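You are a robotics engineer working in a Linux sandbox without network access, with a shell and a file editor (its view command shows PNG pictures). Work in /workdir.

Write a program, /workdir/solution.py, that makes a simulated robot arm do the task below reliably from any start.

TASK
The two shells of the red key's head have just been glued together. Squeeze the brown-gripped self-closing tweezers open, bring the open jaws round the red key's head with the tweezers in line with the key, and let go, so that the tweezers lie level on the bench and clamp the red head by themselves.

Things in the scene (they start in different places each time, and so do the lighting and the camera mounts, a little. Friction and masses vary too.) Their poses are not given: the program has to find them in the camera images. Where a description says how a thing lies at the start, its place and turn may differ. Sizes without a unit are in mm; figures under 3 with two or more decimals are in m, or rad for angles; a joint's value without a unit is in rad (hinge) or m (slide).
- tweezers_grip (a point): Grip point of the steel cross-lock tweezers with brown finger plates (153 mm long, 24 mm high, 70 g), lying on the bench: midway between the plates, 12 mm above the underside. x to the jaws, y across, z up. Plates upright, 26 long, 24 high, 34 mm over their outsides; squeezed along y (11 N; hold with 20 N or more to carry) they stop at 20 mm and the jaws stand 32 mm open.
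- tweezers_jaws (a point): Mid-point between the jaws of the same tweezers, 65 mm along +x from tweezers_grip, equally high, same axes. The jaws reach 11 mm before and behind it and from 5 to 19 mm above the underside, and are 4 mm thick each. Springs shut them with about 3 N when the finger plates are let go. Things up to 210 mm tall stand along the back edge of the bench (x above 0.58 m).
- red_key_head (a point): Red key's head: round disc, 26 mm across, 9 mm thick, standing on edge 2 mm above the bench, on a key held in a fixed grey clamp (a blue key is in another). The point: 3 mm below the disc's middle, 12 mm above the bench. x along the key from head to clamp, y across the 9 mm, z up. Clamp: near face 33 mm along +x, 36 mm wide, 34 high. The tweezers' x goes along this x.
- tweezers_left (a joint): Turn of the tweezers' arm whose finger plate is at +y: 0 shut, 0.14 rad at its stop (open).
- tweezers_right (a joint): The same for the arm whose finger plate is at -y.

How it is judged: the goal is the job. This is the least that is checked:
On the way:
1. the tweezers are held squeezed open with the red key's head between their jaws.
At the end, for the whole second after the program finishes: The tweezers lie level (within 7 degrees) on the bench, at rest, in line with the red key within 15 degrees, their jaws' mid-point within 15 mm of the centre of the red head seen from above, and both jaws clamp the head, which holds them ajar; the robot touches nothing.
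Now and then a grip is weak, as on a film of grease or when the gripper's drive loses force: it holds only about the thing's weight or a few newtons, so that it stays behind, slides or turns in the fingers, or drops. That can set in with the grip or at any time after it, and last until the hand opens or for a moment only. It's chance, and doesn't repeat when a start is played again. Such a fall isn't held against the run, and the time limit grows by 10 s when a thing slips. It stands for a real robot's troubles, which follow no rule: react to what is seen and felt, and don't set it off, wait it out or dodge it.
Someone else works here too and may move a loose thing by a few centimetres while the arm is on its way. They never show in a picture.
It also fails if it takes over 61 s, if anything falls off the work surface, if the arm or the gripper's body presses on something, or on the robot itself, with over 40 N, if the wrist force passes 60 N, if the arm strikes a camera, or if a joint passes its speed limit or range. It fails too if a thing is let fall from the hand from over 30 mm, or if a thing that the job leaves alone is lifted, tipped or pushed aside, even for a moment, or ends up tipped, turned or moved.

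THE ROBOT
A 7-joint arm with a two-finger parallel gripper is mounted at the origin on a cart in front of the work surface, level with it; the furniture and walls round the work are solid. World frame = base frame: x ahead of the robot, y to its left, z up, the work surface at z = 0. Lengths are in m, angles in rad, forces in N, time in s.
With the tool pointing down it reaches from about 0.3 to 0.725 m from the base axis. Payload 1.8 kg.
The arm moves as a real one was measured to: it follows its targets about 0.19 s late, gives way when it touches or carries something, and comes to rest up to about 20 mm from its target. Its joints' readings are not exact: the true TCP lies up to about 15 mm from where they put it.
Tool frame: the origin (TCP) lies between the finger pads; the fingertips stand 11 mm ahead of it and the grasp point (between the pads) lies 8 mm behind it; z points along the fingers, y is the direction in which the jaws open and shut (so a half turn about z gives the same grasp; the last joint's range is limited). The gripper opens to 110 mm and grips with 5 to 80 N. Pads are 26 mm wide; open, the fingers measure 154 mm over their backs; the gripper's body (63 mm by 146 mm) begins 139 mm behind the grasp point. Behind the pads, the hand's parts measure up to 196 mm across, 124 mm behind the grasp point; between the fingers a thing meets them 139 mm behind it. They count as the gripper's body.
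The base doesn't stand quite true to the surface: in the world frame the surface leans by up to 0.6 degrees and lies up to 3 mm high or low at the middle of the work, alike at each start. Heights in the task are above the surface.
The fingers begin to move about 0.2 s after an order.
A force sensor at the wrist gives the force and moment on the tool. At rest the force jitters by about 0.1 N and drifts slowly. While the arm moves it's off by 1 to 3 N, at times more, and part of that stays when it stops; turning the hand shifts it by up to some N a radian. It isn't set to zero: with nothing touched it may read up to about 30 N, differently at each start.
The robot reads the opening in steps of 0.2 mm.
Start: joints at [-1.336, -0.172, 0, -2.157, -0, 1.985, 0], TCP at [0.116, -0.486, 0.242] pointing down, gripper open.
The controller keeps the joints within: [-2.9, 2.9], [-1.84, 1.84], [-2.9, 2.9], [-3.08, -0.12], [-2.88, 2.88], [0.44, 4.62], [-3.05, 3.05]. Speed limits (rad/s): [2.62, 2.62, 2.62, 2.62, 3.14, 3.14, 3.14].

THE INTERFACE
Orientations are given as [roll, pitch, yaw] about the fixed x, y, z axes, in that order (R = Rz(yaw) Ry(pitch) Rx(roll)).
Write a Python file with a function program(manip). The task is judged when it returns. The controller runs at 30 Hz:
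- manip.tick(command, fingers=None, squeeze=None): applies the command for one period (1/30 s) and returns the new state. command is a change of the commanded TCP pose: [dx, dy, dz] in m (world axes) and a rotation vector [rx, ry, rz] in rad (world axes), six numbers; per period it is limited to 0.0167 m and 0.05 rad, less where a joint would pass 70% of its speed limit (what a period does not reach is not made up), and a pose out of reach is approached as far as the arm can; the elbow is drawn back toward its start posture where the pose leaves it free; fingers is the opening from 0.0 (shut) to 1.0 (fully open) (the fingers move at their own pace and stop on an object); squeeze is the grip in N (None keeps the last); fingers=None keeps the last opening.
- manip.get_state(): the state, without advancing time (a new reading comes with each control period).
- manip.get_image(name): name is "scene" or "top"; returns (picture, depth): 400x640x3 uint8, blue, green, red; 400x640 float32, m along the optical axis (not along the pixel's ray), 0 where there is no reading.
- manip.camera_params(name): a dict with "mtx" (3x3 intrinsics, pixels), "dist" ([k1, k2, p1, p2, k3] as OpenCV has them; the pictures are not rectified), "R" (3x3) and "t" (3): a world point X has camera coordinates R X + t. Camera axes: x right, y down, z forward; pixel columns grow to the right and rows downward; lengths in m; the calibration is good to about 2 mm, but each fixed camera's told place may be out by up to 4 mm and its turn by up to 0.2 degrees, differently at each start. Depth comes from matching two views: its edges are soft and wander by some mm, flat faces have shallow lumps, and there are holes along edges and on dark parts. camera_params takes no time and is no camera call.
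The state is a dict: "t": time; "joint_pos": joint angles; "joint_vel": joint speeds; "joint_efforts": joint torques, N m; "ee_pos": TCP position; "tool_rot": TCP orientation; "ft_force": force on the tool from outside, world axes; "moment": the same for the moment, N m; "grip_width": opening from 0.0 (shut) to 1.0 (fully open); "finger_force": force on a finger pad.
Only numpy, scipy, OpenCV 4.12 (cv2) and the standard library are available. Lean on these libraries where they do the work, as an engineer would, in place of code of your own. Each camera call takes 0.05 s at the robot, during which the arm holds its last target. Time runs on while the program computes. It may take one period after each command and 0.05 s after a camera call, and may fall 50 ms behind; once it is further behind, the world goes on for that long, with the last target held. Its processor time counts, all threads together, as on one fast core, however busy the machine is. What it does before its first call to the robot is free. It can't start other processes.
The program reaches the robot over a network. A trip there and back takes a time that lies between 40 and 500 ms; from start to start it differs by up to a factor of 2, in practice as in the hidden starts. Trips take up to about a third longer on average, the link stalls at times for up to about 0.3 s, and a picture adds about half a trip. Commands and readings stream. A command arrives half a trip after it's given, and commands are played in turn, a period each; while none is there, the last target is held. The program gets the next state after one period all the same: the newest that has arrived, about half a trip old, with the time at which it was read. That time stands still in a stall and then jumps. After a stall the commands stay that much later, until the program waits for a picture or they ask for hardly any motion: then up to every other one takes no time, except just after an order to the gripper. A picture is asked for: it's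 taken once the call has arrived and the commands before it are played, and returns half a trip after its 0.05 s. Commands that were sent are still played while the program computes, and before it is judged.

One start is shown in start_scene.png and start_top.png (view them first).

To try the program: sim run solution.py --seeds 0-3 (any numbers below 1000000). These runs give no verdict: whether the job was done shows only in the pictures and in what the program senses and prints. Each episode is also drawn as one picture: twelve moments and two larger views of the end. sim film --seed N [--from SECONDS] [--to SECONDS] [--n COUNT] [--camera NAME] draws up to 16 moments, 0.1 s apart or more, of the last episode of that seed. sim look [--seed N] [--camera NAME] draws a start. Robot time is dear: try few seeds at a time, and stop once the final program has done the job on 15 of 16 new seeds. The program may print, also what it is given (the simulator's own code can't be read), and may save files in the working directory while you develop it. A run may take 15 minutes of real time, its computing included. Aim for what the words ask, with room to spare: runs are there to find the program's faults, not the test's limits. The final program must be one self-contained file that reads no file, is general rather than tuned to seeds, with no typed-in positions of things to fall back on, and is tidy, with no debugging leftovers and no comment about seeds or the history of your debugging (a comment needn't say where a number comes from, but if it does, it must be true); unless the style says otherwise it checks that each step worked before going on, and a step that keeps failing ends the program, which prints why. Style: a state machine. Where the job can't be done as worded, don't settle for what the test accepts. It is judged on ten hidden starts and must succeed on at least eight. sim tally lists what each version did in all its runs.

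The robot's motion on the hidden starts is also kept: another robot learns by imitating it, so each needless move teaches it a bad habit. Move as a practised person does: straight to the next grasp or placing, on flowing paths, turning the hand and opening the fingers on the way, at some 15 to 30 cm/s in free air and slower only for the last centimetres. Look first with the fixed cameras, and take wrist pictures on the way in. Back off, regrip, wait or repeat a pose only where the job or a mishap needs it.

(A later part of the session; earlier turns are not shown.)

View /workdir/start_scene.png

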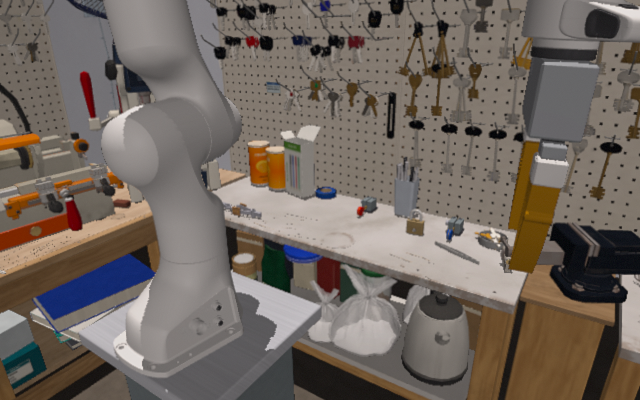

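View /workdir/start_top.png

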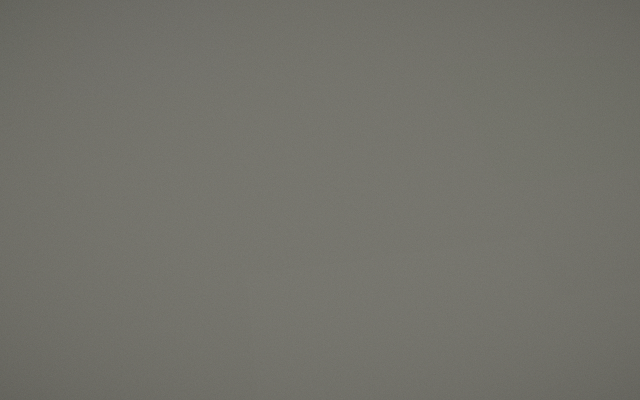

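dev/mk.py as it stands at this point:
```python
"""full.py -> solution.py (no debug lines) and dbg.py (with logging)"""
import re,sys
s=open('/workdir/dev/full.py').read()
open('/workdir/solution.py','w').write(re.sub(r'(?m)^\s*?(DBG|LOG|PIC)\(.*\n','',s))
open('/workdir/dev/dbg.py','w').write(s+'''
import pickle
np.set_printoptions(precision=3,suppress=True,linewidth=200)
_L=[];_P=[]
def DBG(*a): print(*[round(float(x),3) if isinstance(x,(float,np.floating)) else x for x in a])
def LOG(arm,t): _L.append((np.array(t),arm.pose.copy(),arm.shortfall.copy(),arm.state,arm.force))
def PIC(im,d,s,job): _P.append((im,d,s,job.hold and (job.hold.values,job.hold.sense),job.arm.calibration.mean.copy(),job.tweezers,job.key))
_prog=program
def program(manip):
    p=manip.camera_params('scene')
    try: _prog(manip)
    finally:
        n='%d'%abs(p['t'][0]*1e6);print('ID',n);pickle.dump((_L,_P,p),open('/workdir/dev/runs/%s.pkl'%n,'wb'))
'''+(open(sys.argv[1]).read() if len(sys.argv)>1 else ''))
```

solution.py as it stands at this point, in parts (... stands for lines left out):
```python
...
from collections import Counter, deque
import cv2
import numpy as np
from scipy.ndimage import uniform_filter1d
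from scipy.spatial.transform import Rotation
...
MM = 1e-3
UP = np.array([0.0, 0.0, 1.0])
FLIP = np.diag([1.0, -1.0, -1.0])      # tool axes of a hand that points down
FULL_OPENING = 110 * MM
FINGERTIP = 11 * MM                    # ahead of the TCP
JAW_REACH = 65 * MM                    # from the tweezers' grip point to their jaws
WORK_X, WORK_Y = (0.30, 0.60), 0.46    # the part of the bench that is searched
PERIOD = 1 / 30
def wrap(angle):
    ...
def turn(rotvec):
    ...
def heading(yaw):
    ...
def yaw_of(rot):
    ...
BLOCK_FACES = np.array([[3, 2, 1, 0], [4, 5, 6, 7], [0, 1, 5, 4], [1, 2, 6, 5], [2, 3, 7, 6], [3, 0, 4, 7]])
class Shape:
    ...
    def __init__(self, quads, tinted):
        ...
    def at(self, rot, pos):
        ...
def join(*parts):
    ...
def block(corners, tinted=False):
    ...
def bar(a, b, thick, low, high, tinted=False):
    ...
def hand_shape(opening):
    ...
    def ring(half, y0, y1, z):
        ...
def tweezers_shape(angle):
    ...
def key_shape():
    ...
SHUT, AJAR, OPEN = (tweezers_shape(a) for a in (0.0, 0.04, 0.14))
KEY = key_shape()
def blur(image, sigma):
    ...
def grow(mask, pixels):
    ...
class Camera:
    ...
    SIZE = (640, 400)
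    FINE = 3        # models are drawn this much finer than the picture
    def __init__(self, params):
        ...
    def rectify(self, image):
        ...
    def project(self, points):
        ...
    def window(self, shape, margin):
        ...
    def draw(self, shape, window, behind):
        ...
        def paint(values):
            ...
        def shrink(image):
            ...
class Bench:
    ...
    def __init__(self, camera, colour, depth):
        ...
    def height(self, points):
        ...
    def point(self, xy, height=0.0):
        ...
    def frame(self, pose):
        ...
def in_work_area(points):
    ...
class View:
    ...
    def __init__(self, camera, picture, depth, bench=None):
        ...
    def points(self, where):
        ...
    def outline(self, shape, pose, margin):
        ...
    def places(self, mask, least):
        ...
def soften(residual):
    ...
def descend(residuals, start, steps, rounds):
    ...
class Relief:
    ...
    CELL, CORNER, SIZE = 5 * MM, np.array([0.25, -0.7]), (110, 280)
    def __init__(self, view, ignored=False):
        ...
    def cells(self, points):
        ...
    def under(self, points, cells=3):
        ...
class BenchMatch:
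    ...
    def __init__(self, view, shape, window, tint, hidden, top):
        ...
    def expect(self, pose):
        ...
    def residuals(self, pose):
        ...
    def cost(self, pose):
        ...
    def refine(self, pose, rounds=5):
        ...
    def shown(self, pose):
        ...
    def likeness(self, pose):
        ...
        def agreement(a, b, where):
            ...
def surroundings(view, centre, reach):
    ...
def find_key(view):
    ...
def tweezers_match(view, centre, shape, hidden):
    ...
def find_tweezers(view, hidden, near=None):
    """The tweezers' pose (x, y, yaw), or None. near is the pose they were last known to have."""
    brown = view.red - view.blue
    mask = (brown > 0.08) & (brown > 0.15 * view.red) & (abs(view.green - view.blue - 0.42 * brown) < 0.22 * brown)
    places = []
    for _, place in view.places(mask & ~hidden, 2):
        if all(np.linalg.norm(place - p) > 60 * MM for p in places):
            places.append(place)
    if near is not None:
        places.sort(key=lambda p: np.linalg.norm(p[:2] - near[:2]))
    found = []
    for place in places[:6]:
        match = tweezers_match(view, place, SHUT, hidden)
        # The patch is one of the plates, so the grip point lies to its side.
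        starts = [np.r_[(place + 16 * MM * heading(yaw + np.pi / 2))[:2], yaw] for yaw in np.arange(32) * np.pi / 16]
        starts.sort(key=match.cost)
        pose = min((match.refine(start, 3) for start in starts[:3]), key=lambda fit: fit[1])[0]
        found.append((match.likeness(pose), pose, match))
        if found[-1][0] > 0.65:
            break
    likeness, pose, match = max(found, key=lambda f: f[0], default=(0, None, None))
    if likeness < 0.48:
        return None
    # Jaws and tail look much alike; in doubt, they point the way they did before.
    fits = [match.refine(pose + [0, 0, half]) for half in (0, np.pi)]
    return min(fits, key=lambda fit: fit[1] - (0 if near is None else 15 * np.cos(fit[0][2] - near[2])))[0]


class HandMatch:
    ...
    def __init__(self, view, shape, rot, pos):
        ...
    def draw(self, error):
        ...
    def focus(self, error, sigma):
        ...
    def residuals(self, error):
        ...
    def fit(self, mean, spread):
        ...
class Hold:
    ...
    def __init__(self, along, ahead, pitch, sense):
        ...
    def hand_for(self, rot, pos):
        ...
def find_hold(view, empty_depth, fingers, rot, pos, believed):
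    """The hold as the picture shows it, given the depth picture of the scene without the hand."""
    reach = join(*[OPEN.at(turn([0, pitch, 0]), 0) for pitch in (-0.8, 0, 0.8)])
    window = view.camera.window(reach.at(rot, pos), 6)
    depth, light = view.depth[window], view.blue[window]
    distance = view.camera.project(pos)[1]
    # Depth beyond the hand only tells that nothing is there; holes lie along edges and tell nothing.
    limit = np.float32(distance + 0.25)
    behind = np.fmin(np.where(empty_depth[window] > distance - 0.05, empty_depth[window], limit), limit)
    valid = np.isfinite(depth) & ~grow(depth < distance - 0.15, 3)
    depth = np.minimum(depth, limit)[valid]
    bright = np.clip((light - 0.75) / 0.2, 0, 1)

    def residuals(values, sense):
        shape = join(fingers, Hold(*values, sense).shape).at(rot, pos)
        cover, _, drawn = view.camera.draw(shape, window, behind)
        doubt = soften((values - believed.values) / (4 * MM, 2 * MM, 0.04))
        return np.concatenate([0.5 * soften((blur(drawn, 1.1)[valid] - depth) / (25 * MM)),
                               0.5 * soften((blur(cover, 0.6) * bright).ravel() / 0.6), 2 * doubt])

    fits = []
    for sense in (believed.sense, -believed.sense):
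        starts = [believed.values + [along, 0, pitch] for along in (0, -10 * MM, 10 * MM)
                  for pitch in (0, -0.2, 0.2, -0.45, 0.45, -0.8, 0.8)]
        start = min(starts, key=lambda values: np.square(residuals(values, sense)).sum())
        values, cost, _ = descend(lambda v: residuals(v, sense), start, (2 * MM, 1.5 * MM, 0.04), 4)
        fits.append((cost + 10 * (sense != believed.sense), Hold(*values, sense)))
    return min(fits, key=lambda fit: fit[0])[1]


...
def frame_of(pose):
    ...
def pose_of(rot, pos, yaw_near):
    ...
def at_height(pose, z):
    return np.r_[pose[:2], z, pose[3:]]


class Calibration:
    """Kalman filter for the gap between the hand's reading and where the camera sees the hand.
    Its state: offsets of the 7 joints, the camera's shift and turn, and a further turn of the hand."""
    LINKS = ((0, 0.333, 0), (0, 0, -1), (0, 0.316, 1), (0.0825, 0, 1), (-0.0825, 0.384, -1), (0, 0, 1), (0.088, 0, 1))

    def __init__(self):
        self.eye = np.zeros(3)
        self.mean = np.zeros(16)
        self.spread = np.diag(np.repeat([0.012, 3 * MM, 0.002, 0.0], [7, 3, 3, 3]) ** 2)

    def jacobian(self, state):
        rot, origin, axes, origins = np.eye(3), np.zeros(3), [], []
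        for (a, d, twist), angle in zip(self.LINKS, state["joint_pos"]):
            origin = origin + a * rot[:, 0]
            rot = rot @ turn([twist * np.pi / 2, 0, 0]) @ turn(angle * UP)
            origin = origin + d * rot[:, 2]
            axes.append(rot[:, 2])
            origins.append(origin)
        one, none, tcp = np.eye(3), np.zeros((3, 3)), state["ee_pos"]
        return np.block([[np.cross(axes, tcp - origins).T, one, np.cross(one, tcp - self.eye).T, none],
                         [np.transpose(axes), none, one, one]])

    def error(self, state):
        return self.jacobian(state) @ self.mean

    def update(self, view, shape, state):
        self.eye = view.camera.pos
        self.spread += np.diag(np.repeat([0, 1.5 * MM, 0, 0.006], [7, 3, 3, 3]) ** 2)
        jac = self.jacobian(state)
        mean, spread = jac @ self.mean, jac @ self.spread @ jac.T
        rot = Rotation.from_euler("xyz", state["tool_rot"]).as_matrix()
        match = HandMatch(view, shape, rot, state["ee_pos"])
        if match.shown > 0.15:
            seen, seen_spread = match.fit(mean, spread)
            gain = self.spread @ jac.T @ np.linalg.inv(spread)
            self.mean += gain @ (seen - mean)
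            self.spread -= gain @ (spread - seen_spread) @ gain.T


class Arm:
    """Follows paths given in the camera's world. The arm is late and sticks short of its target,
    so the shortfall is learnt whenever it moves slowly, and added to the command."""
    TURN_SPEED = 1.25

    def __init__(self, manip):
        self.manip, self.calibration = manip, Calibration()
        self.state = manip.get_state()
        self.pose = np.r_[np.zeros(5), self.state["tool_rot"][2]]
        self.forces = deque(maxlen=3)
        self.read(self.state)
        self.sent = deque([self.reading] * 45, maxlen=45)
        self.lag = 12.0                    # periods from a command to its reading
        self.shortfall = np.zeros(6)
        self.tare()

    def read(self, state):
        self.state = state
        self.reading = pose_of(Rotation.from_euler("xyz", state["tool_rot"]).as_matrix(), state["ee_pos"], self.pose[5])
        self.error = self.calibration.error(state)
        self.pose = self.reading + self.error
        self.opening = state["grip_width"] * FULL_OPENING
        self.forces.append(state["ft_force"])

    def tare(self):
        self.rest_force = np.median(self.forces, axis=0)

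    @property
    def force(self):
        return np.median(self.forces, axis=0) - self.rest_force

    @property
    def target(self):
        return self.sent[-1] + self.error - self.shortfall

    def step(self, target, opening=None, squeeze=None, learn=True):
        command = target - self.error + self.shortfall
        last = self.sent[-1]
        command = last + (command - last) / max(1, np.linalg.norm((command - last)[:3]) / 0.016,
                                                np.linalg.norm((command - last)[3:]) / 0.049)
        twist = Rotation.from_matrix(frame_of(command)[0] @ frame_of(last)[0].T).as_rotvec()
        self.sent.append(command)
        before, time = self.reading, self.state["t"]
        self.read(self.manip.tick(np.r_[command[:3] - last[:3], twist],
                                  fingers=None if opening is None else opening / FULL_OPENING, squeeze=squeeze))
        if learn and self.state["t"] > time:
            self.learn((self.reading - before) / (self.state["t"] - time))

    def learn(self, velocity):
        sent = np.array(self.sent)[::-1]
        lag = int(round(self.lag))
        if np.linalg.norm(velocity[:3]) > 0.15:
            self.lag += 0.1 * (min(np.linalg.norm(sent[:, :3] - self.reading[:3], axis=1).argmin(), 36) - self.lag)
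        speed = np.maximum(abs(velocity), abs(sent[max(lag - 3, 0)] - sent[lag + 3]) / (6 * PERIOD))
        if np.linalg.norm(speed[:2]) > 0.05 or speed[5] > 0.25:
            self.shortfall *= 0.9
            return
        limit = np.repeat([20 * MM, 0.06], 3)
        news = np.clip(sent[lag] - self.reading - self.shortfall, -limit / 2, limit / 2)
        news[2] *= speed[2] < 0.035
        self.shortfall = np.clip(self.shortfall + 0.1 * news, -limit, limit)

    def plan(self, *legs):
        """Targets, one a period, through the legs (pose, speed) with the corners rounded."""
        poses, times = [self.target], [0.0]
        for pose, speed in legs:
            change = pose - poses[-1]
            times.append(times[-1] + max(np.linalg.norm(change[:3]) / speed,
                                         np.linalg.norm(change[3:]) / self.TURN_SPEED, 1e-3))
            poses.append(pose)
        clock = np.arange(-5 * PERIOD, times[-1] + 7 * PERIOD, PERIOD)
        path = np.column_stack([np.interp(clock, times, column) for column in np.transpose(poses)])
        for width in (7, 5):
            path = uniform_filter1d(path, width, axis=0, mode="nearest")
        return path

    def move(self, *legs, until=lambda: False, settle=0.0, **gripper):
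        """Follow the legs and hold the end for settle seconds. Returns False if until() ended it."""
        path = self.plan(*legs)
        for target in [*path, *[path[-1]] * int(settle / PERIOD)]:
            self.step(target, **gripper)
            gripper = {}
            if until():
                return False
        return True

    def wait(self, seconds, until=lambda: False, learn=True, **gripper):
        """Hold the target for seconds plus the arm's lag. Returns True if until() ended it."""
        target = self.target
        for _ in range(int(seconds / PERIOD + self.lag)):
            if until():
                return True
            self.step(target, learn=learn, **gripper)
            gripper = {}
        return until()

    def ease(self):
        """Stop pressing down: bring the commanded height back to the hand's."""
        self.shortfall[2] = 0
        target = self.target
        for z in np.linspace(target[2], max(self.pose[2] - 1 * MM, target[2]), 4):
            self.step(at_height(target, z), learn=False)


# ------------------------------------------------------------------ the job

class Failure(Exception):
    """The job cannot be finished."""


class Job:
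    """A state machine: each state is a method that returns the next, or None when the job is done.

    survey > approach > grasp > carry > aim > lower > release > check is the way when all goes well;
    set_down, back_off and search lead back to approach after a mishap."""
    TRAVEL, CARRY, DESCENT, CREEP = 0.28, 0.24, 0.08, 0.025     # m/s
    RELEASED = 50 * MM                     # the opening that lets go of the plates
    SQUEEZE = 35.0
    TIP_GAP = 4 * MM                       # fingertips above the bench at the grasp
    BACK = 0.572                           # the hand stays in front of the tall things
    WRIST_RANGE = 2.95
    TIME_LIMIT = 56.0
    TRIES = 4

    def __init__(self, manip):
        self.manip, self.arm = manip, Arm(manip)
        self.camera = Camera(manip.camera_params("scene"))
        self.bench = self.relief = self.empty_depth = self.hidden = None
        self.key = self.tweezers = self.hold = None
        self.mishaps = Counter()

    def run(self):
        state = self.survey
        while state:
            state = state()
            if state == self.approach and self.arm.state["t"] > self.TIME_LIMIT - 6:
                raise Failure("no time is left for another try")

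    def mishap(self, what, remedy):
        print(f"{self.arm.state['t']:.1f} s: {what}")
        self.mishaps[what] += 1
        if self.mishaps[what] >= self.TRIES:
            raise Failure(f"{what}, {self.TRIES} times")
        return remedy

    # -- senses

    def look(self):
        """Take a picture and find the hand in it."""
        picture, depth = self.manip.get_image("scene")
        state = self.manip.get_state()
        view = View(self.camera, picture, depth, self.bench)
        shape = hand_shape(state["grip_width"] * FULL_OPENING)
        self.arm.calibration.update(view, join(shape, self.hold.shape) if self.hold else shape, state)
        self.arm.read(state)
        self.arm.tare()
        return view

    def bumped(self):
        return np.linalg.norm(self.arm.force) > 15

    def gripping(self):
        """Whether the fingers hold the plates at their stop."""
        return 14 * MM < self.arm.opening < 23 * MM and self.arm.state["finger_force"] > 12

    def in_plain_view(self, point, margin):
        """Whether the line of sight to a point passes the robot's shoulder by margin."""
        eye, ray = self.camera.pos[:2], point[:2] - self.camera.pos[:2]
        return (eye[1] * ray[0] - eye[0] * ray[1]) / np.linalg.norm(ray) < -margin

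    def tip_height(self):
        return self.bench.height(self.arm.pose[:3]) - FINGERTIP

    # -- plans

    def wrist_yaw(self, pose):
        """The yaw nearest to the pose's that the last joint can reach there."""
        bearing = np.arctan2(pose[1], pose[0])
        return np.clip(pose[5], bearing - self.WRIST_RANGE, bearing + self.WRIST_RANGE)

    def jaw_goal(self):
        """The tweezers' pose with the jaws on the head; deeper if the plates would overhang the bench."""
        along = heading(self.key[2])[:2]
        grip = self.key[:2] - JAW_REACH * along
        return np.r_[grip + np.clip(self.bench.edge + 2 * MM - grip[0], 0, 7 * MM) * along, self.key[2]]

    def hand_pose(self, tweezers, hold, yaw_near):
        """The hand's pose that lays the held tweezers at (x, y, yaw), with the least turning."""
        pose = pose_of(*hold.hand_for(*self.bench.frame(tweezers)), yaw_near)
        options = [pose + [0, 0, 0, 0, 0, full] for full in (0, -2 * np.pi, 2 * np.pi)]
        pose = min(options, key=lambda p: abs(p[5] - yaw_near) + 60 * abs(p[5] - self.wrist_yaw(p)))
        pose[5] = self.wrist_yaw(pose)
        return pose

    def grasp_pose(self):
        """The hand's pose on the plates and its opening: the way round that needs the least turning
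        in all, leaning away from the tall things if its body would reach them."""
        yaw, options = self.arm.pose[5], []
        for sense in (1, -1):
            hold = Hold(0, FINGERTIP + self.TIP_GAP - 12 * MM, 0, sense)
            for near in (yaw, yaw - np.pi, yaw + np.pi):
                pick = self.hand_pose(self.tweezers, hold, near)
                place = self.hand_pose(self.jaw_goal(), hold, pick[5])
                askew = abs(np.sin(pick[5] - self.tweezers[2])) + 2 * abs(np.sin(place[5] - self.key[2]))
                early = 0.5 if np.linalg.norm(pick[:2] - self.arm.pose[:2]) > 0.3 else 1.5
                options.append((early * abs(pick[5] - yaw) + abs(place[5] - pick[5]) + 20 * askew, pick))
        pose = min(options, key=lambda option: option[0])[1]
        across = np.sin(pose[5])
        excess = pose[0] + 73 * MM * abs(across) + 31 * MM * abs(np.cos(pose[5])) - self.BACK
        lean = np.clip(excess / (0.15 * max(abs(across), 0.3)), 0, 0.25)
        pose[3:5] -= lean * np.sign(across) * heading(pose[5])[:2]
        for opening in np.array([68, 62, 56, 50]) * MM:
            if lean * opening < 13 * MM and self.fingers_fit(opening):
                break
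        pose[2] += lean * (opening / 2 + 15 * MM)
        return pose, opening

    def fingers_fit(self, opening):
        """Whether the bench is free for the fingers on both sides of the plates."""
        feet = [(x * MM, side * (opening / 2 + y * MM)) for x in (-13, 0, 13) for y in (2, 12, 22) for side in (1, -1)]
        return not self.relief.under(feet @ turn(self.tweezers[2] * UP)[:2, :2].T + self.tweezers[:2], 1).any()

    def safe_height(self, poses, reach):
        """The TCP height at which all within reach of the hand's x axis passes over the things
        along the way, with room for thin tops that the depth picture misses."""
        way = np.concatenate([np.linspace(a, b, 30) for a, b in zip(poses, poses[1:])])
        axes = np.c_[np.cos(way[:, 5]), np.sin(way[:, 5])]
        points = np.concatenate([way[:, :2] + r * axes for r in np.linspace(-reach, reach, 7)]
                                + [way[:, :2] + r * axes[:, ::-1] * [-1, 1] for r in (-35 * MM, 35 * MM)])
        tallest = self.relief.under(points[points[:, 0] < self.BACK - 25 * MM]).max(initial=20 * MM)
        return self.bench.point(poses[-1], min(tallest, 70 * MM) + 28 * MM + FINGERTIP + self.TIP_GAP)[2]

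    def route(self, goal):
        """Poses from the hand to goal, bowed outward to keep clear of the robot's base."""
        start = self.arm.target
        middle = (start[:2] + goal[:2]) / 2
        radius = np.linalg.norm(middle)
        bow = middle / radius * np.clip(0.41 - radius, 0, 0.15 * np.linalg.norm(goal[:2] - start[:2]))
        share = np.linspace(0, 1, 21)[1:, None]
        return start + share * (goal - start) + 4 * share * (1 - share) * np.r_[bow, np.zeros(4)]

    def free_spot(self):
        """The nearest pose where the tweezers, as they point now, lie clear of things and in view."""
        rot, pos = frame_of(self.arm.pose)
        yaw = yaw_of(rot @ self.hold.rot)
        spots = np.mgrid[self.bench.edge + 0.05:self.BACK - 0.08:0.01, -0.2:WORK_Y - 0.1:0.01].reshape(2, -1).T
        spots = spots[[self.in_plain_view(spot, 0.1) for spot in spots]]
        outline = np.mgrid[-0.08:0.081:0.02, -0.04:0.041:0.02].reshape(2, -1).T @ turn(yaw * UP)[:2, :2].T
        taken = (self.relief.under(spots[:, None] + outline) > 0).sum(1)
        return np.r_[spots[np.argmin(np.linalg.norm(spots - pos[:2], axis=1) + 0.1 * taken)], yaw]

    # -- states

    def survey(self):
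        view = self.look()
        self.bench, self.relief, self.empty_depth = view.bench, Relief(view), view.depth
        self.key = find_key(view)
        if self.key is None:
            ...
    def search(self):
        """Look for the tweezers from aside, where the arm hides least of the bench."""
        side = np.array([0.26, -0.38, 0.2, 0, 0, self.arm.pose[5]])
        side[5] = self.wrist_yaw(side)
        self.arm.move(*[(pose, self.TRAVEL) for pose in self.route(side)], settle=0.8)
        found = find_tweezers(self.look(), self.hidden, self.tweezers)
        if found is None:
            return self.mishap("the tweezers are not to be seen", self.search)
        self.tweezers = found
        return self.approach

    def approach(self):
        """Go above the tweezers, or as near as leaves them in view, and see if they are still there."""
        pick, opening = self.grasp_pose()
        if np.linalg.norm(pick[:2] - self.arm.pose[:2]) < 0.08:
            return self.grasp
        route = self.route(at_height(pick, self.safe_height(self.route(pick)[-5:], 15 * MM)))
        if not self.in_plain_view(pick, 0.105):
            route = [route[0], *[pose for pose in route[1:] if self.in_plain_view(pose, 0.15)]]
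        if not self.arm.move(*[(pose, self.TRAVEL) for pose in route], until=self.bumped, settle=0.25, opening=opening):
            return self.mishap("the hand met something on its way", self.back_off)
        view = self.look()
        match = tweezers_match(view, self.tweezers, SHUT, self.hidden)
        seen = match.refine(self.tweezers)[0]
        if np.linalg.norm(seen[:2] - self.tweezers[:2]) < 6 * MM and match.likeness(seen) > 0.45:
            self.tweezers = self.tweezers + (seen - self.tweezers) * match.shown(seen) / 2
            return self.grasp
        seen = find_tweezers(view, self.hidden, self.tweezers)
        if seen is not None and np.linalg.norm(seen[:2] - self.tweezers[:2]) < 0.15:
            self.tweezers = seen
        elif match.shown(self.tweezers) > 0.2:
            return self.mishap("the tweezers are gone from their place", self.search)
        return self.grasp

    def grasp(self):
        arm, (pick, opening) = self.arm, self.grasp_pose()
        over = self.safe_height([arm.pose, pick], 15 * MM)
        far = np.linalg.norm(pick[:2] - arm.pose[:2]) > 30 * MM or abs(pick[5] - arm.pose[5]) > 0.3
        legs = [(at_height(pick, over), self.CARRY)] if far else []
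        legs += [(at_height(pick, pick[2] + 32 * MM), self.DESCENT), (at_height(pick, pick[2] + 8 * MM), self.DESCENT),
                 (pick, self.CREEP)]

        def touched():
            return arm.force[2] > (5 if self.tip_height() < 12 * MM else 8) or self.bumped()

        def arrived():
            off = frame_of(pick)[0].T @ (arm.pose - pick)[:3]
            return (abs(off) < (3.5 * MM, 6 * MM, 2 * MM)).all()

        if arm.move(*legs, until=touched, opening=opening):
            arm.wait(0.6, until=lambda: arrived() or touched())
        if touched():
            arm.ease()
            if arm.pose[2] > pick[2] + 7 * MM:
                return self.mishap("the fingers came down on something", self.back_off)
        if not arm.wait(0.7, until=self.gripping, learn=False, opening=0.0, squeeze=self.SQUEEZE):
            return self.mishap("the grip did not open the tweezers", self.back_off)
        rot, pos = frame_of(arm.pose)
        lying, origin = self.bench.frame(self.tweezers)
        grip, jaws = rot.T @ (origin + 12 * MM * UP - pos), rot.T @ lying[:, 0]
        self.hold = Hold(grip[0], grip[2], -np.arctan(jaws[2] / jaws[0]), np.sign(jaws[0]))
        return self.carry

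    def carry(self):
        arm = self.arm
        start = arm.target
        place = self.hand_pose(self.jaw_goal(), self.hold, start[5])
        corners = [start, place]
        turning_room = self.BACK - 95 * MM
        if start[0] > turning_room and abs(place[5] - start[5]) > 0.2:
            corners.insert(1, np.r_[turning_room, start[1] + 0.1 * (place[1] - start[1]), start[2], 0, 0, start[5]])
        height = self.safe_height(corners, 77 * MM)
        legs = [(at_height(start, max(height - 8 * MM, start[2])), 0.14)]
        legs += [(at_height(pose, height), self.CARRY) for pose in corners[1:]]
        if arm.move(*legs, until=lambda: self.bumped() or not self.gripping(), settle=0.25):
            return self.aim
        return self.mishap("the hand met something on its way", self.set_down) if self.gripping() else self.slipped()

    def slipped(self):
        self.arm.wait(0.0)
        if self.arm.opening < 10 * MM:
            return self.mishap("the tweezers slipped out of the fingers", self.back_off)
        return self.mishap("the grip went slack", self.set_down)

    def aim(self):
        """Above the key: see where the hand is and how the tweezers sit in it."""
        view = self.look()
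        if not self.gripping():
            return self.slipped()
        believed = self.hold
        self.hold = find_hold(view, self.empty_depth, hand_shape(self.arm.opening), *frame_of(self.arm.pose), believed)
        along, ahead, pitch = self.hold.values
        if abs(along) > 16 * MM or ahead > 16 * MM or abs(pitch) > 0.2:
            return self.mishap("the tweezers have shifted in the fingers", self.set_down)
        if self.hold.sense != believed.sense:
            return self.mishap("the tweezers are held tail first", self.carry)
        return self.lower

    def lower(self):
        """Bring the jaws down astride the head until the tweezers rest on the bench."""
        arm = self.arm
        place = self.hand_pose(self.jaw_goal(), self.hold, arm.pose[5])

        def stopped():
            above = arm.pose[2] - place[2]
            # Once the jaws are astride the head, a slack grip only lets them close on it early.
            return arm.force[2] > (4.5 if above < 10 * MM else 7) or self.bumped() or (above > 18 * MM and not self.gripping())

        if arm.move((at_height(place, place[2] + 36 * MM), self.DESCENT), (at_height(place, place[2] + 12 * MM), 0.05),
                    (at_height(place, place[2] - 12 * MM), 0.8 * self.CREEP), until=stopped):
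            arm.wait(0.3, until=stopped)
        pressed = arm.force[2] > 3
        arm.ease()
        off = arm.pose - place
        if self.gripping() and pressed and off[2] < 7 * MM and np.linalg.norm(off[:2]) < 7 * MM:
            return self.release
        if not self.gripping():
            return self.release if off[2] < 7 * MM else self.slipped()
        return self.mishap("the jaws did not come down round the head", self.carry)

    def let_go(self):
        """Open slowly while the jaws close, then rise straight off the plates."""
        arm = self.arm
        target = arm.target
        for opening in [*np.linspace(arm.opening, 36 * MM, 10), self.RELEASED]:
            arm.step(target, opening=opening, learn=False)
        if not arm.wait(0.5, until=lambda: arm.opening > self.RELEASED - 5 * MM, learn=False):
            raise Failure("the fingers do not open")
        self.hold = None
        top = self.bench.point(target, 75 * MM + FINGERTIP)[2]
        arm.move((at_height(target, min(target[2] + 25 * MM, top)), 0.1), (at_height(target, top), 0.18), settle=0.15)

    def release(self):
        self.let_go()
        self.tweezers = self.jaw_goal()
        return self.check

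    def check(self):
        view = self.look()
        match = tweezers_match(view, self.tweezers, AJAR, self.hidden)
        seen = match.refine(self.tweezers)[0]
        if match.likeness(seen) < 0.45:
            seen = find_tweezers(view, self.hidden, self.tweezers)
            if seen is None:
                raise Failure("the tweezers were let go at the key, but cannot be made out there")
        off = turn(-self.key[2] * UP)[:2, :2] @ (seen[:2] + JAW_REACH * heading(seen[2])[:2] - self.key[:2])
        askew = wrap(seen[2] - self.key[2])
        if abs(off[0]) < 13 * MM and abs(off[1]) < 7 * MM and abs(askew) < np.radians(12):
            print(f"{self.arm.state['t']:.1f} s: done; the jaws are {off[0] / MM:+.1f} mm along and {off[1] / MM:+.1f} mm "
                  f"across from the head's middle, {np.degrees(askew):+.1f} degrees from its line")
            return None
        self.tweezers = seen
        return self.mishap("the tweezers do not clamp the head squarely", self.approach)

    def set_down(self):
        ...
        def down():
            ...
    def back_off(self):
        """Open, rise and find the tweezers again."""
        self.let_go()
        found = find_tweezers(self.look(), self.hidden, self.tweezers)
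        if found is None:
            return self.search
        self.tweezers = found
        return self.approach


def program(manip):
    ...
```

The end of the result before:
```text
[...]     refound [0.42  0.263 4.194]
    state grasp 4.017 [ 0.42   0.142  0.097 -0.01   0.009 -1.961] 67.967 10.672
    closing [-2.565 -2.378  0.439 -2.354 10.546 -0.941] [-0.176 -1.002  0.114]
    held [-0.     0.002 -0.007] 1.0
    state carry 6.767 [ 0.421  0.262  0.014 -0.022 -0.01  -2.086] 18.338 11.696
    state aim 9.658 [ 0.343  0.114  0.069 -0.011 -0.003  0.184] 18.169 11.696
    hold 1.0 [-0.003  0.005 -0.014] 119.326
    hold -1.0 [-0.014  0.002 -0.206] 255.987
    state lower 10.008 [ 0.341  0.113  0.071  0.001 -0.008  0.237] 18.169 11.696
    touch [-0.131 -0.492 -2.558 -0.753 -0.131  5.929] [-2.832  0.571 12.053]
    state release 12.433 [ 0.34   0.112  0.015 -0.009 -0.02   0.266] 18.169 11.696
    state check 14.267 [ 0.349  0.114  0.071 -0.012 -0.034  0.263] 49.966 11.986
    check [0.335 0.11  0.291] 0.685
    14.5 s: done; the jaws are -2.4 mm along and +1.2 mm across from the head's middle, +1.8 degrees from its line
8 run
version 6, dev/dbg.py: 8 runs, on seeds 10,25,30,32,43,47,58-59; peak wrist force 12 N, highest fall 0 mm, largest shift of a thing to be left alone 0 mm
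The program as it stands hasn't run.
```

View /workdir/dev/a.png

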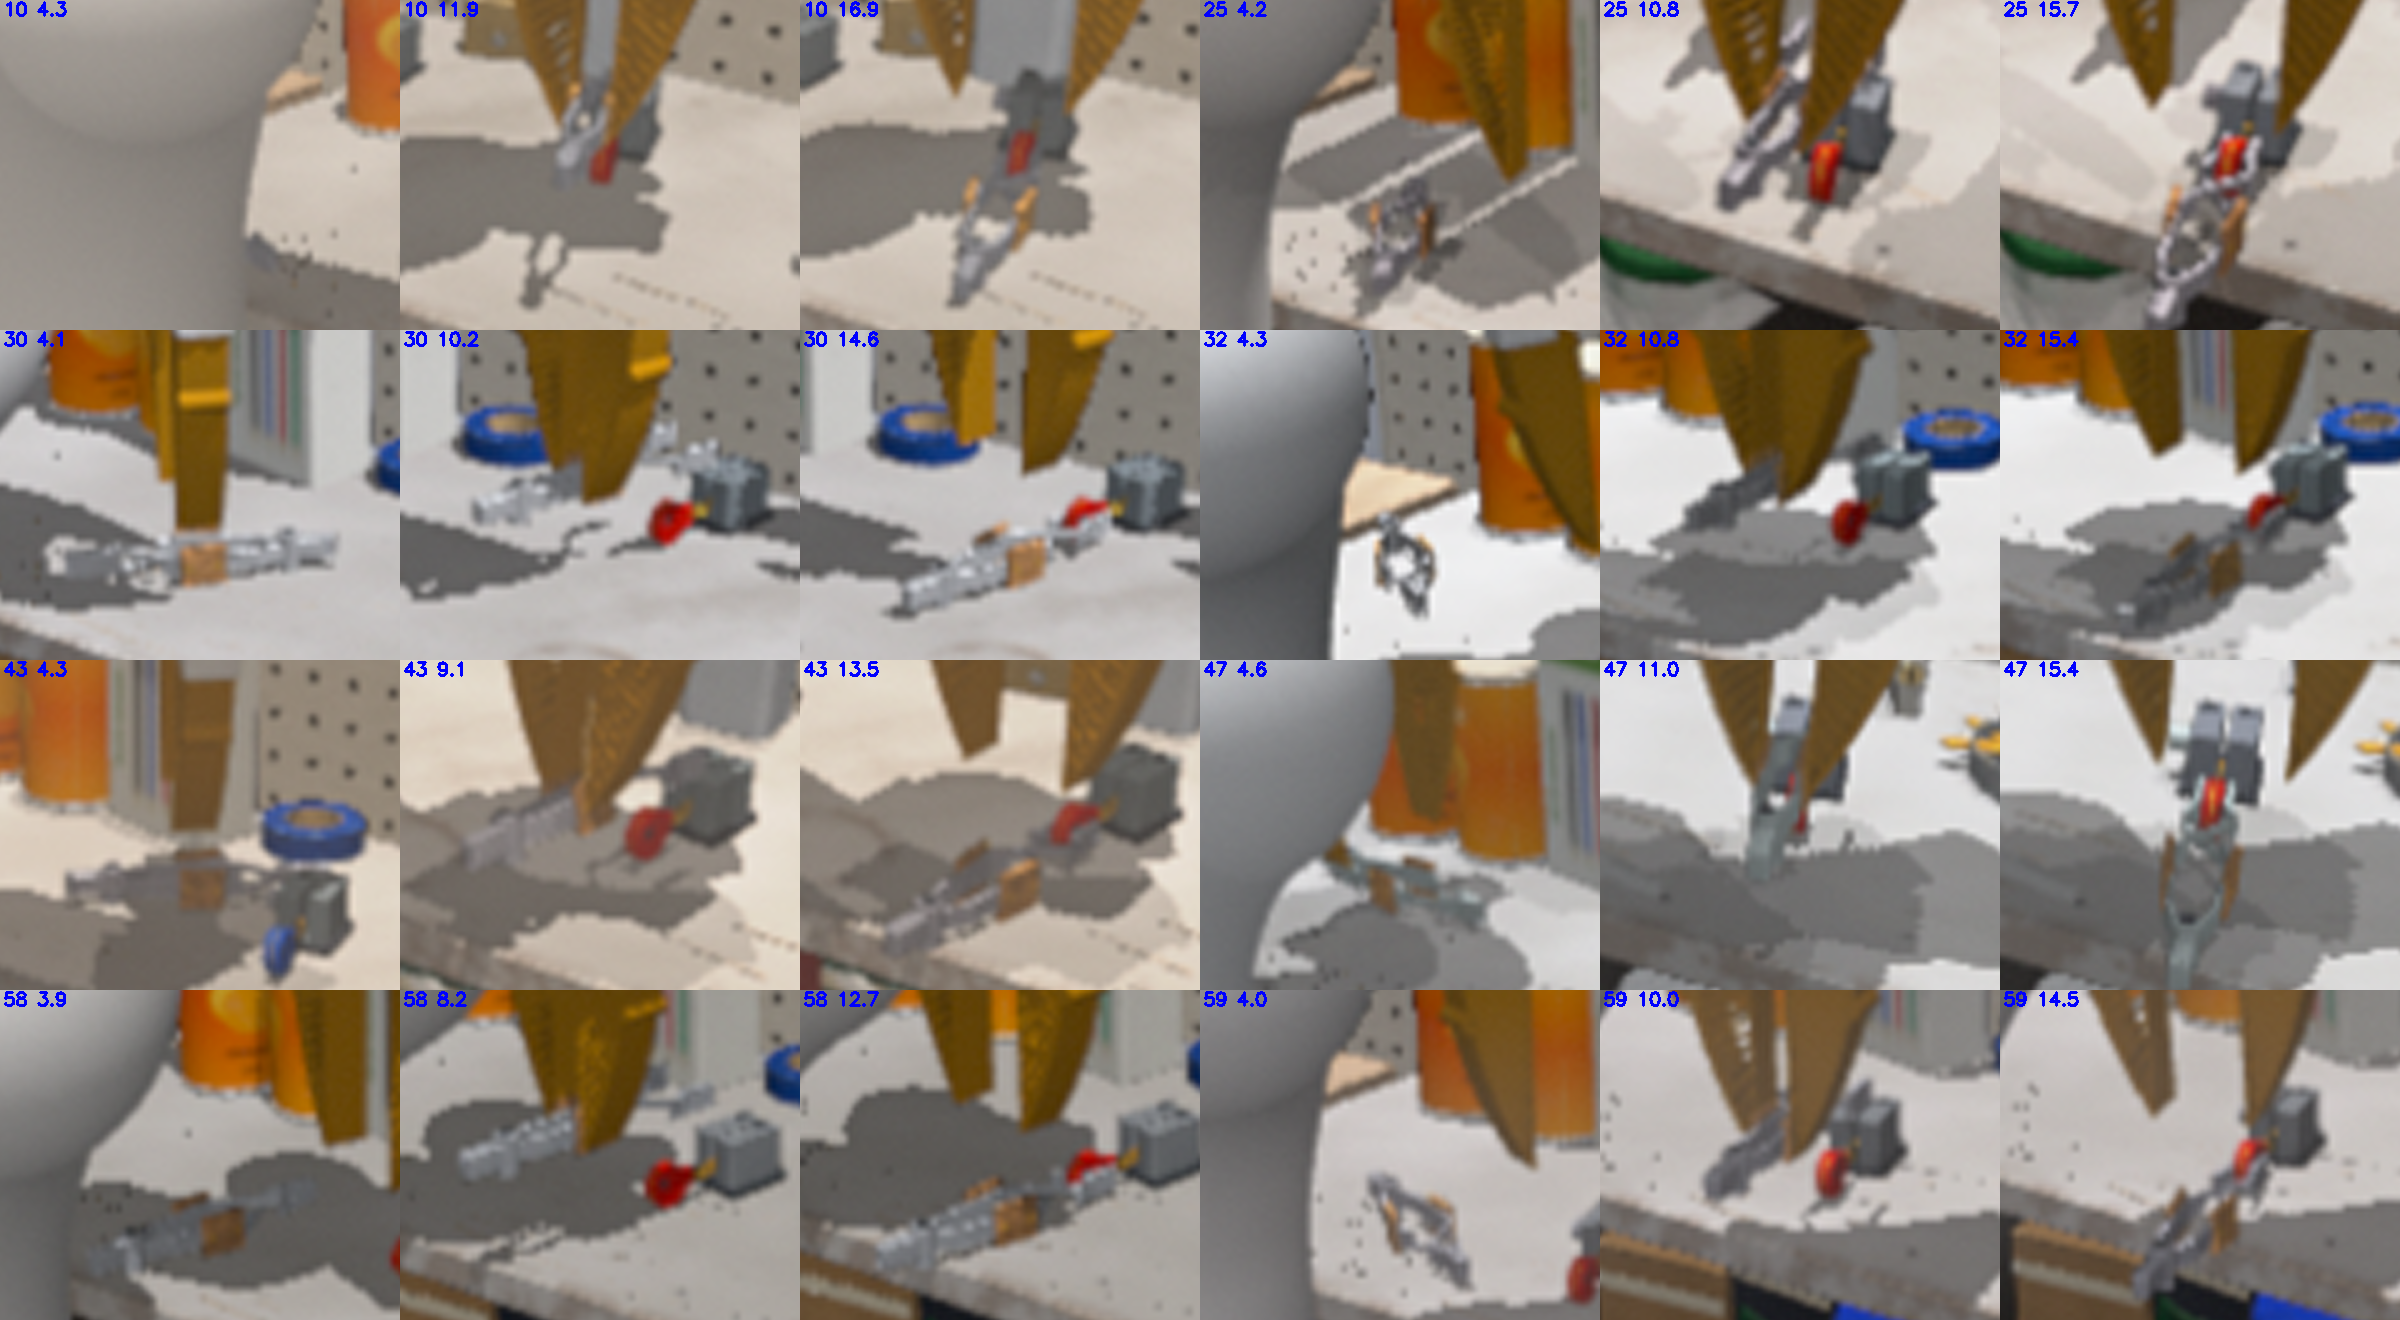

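```bash
cd /workdir/dev; cat > ed.py <<'E'
s=open('/workdir/dev/full.py').read()
def rep(a,b):
    global s
    assert s.count(a)==1,(s.count(a),a)
    s=s.replace(a,b)
def between(a,b,new):
    global s
    i=s.index(a);j=s.index(b,i);s=s[:i]+new+s[j:]
def save(): open('/workdir/dev/full.py','w').write(s)
E
python3 - <<'E'
from ed import *
rep("return 14 * MM < self.arm.opening","return 16 * MM < self.arm.opening")
rep("for along in (0, -10 * MM, 10 * MM)","for along in np.array([0, -10, 10, -20, 20]) * MM")
rep("np.clip(self.bench.edge + 2 * MM - grip[0], 0, 7 * MM)","np.clip(self.bench.edge - grip[0], 0, 7 * MM)")
rep("np.linalg.norm(pick[:2] - self.arm.pose[:2]) < 0.08:\n            return self.grasp","np.linalg.norm(pick[:2] - self.arm.pose[:2]) < 0.2:\n            return self.grasp")
rep("self.route(pick)[-5:]","self.route(pick)[-10:]");rep("np.linspace(0, 1, 21)","np.linspace(0, 1, 41)")
rep("self.in_plain_view(pick, 0.105)","self.in_plain_view(pick, 0.09)");rep("self.in_plain_view(pose, 0.15)","self.in_plain_view(pose, 0.13)")
between("        if not arm.wait(0.7, until=self.gripping","        rot, pos = frame_of(arm.pose)\n        lying",'''        return self.squeeze

    def squeeze(self):
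        arm = self.arm
        if not arm.wait(0.9, until=self.gripping, learn=False, opening=0.0, squeeze=self.SQUEEZE):
            if not 20 * MM < arm.opening < 38 * MM or arm.state["finger_force"] > 15:
                return self.mishap("the fingers missed the plates", self.back_off)
            self.open_fingers()
            return self.mishap("the grip was too weak to open the tweezers", self.squeeze)
''')
between("    def slipped(self):","    def aim(self):",'''    def slipped(self):
        """The grip has changed: bring the arm to a halt and feel what is left of it."""
        rot, pos = frame_of(self.arm.pose)
        self.tweezers = np.r_[pos[:2], yaw_of(rot @ self.hold.rot)]
        self.arm.wait(0.0)
        if self.gripping():
            return self.mishap("the grip faltered", self.carry)
        if self.arm.opening < 10 * MM:
            return self.mishap("the tweezers slipped out of the fingers", self.back_off)
        return self.mishap("the grip went slack", self.set_down)

''')
rep("if self.gripping() else self.slipped()","if self.gripping() else self.slipped")
rep("            return self.slipped()\n","            return self.slipped\n");rep("else self.slipped()\n","else self.slipped\n")
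between("    def let_go(self):","    def check(self):",'''    def release(self):
        self.open_fingers()
        self.rise()
        self.tweezers = self.jaw_goal()
        return self.check

''')
rep('''    # -- states
''','''    # -- small moves

    def open_fingers(self):
        """Open slowly while the jaws close, then on until the plates are free."""
        arm, target = self.arm, self.arm.target
        for opening in [*np.linspace(arm.opening, 36 * MM, 10), self.RELEASED]:
            arm.step(target, opening=opening, learn=False)
        if not arm.wait(0.9, until=lambda: arm.opening > self.RELEASED - 5 * MM, learn=False):
            raise Failure("the fingers do not open")

    def rise(self):
        """Straight up from the plates, until the fingers hide nothing."""
        target = self.arm.target
        top = max(self.bench.point(target, 75 * MM + FINGERTIP)[2], target[2])
        self.hold = None
        self.arm.move((at_height(target, min(target[2] + 25 * MM, top)), 0.1), (at_height(target, top), 0.18), settle=0.15)

    # -- states
''')
between("        self.let_go()\n        found","        self.tweezers = found\n        return self.approach\n\n\ndef program",'''        if self.arm.opening < self.RELEASED - 5 * MM:
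            self.open_fingers()
        self.rise()
        view = self.look()
        found = find_tweezers(view, self.hidden, self.tweezers)
        DBG('back',found)
        if found is None or np.linalg.norm(found[:2] - self.tweezers[:2]) > 0.15 \\
                or tweezers_match(view, found, SHUT, self.hidden).shown(found) < 0.4:
            return self.search
''')
rep("survey > approach > grasp > carry","survey > approach > grasp > squeeze > carry")
rep("    likeness, pose, match = max(found","    DBG('cands',[(round(float(f[0]),2),f[1]) for f in found])\n    likeness, pose, match = max(found")
save()
E
python3 mk.py; cat > t3.py <<'E'
import pickle,glob,dbg
from dbg import *
out=[];dbg.DBG=lambda *a:out.append(a[1])
for f in sorted(glob.glob('st/*.pkl')):
    im,d,s,p=pickle.load(open(f,'rb'));v=View(Camera(p),im,d);k=find_key(v);h=Relief(v).feet|v.outline(KEY,k,1);t=find_tweezers(v,h);a=max(x[0] for x in out[-1])
    find_tweezers(v,h|v.outline(SHUT,t,4));print(f,a,sorted(out[-1],key=lambda x:-x[0])[:2])
E
python3 t3.py
```

```text
st/s000.pkl 0.9 [(0.79, array([0.431, 0.465, 0.779])), (0.52, array([ 0.596, -0.305,  4.969]))]
st/s008.pkl 0.66 [(0.24, array([ 0.548, -0.354,  3.526])), (0.13, array([ 0.539, -0.434,  0.683]))]
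st/s010.pkl 0.56 [(0.38, array([0.525, 0.498, 0.633])), (0.37, array([ 0.575, -0.338,  3.855]))]
st/s011.pkl 0.88 [(0.22, array([ 0.528, -0.347,  3.301])), (0.16, array([ 0.579, -0.462,  2.8  ]))]
st/s020.pkl 0.76 [(0.38, array([ 0.576, -0.376,  4.143])), (0.18, array([0.43 , 0.451, 1.012]))]
st/s021.pkl 0.9 [(0.45, array([ 0.552, -0.426,  1.665])), (0.23, array([ 0.582, -0.335,  3.994]))]
st/s022.pkl 0.84 [(0.2, array([ 0.515, -0.4  ,  3.273])), (0.07, array([0.536, 0.505, 0.439]))]
st/s025.pkl 0.86 [(0.39, array([ 0.565, -0.446,  4.828])), (0.22, array([0.446, 0.48 , 0.649]))]
st/s028.pkl 0.77 [(0.44, array([ 0.577, -0.378,  4.352])), (0.27, array([ 0.551, -0.439,  5.074]))]
st/s030.pkl 0.86 [(0.23, array([ 0.551, -0.31 ,  3.803])), (0.15, array([0.622, 0.408, 4.633]))]
st/s032.pkl 0.8 [(0.41, array([0.414, 0.472, 0.673])), (0.26, array([ 0.424, -0.462,  3.378]))]
st/s033.pkl 0.93 [(0.17, array([ 0.454, -0.472,  3.508])), (0.09, array([ 0.46 , -0.224,  1.005]))]
st/s035.pkl 0.89 [(0.42, array([ 0.572, -0.357,  4.079])), (0.09, array([ 0.5  , -0.477,  3.628]))]
st/s037.pkl 0.88 [(0.16, array([ 0.593, -0.368,  0.718])), (0.14, array([ 0.535, -0.441,  4.276]))]
st/s042.pkl 0.88 [(0.46, array([ 0.575, -0.331,  4.676])), (0.26, array([0.435, 0.474, 0.474]))]
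st/s043.pkl 0.87 [(0.32, array([ 0.541, -0.342,  2.8  ])), (0.04, array([ 0.44 , -0.463,  3.459]))]
st/s044.pkl 0.91 [(0.33, array([ 0.615, -0.433,  3.333])), (0.25, array([ 0.583, -0.305,  4.764]))]
st/s045.pkl 0.88 [(0.33, array([ 0.563, -0.32 ,  3.929])), (0.25, array([ 0.59 , -0.433,  2.814]))]
st/s047.pkl 0.89 [(0.41, array([ 0.556, -0.357,  4.127])), (0.31, array([0.455, 0.509, 0.655]))]
st/s050.pkl 0.84 [(0.37, array([ 0.566, -0.321,  4.196])), (0.2, array([ 0.632, -0.03 ,  3.832]))]
st/s052.pkl 0.93 [(0.87, array([0.435, 0.469, 0.751])), (0.44, array([ 0.565, -0.331,  4.463]))]
st/s056.pkl 0.94 [(0.33, array([ 0.577, -0.322,  4.163]))]
st/s059.pkl 0.91 [(0.39, array([ 0.564, -0.359,  4.064])), (0.35, array([0.513, 0.487, 0.325]))]
st/s060.pkl 0.77 [(0.46, array([ 0.579, -0.383,  4.399])), (0.11, array([ 0.551, -0.425,  1.166]))]
st/s065.pkl 0.84 [(0.25, array([ 0.607, -0.381,  3.77 ])), (0.04, array([ 0.503, -0.456,  3.804]))]
st/s067.pkl 0.83 [(0.35, array([ 0.565, -0.321,  3.956])), (0.26, array([ 0.59 , -0.446,  2.938]))]
```

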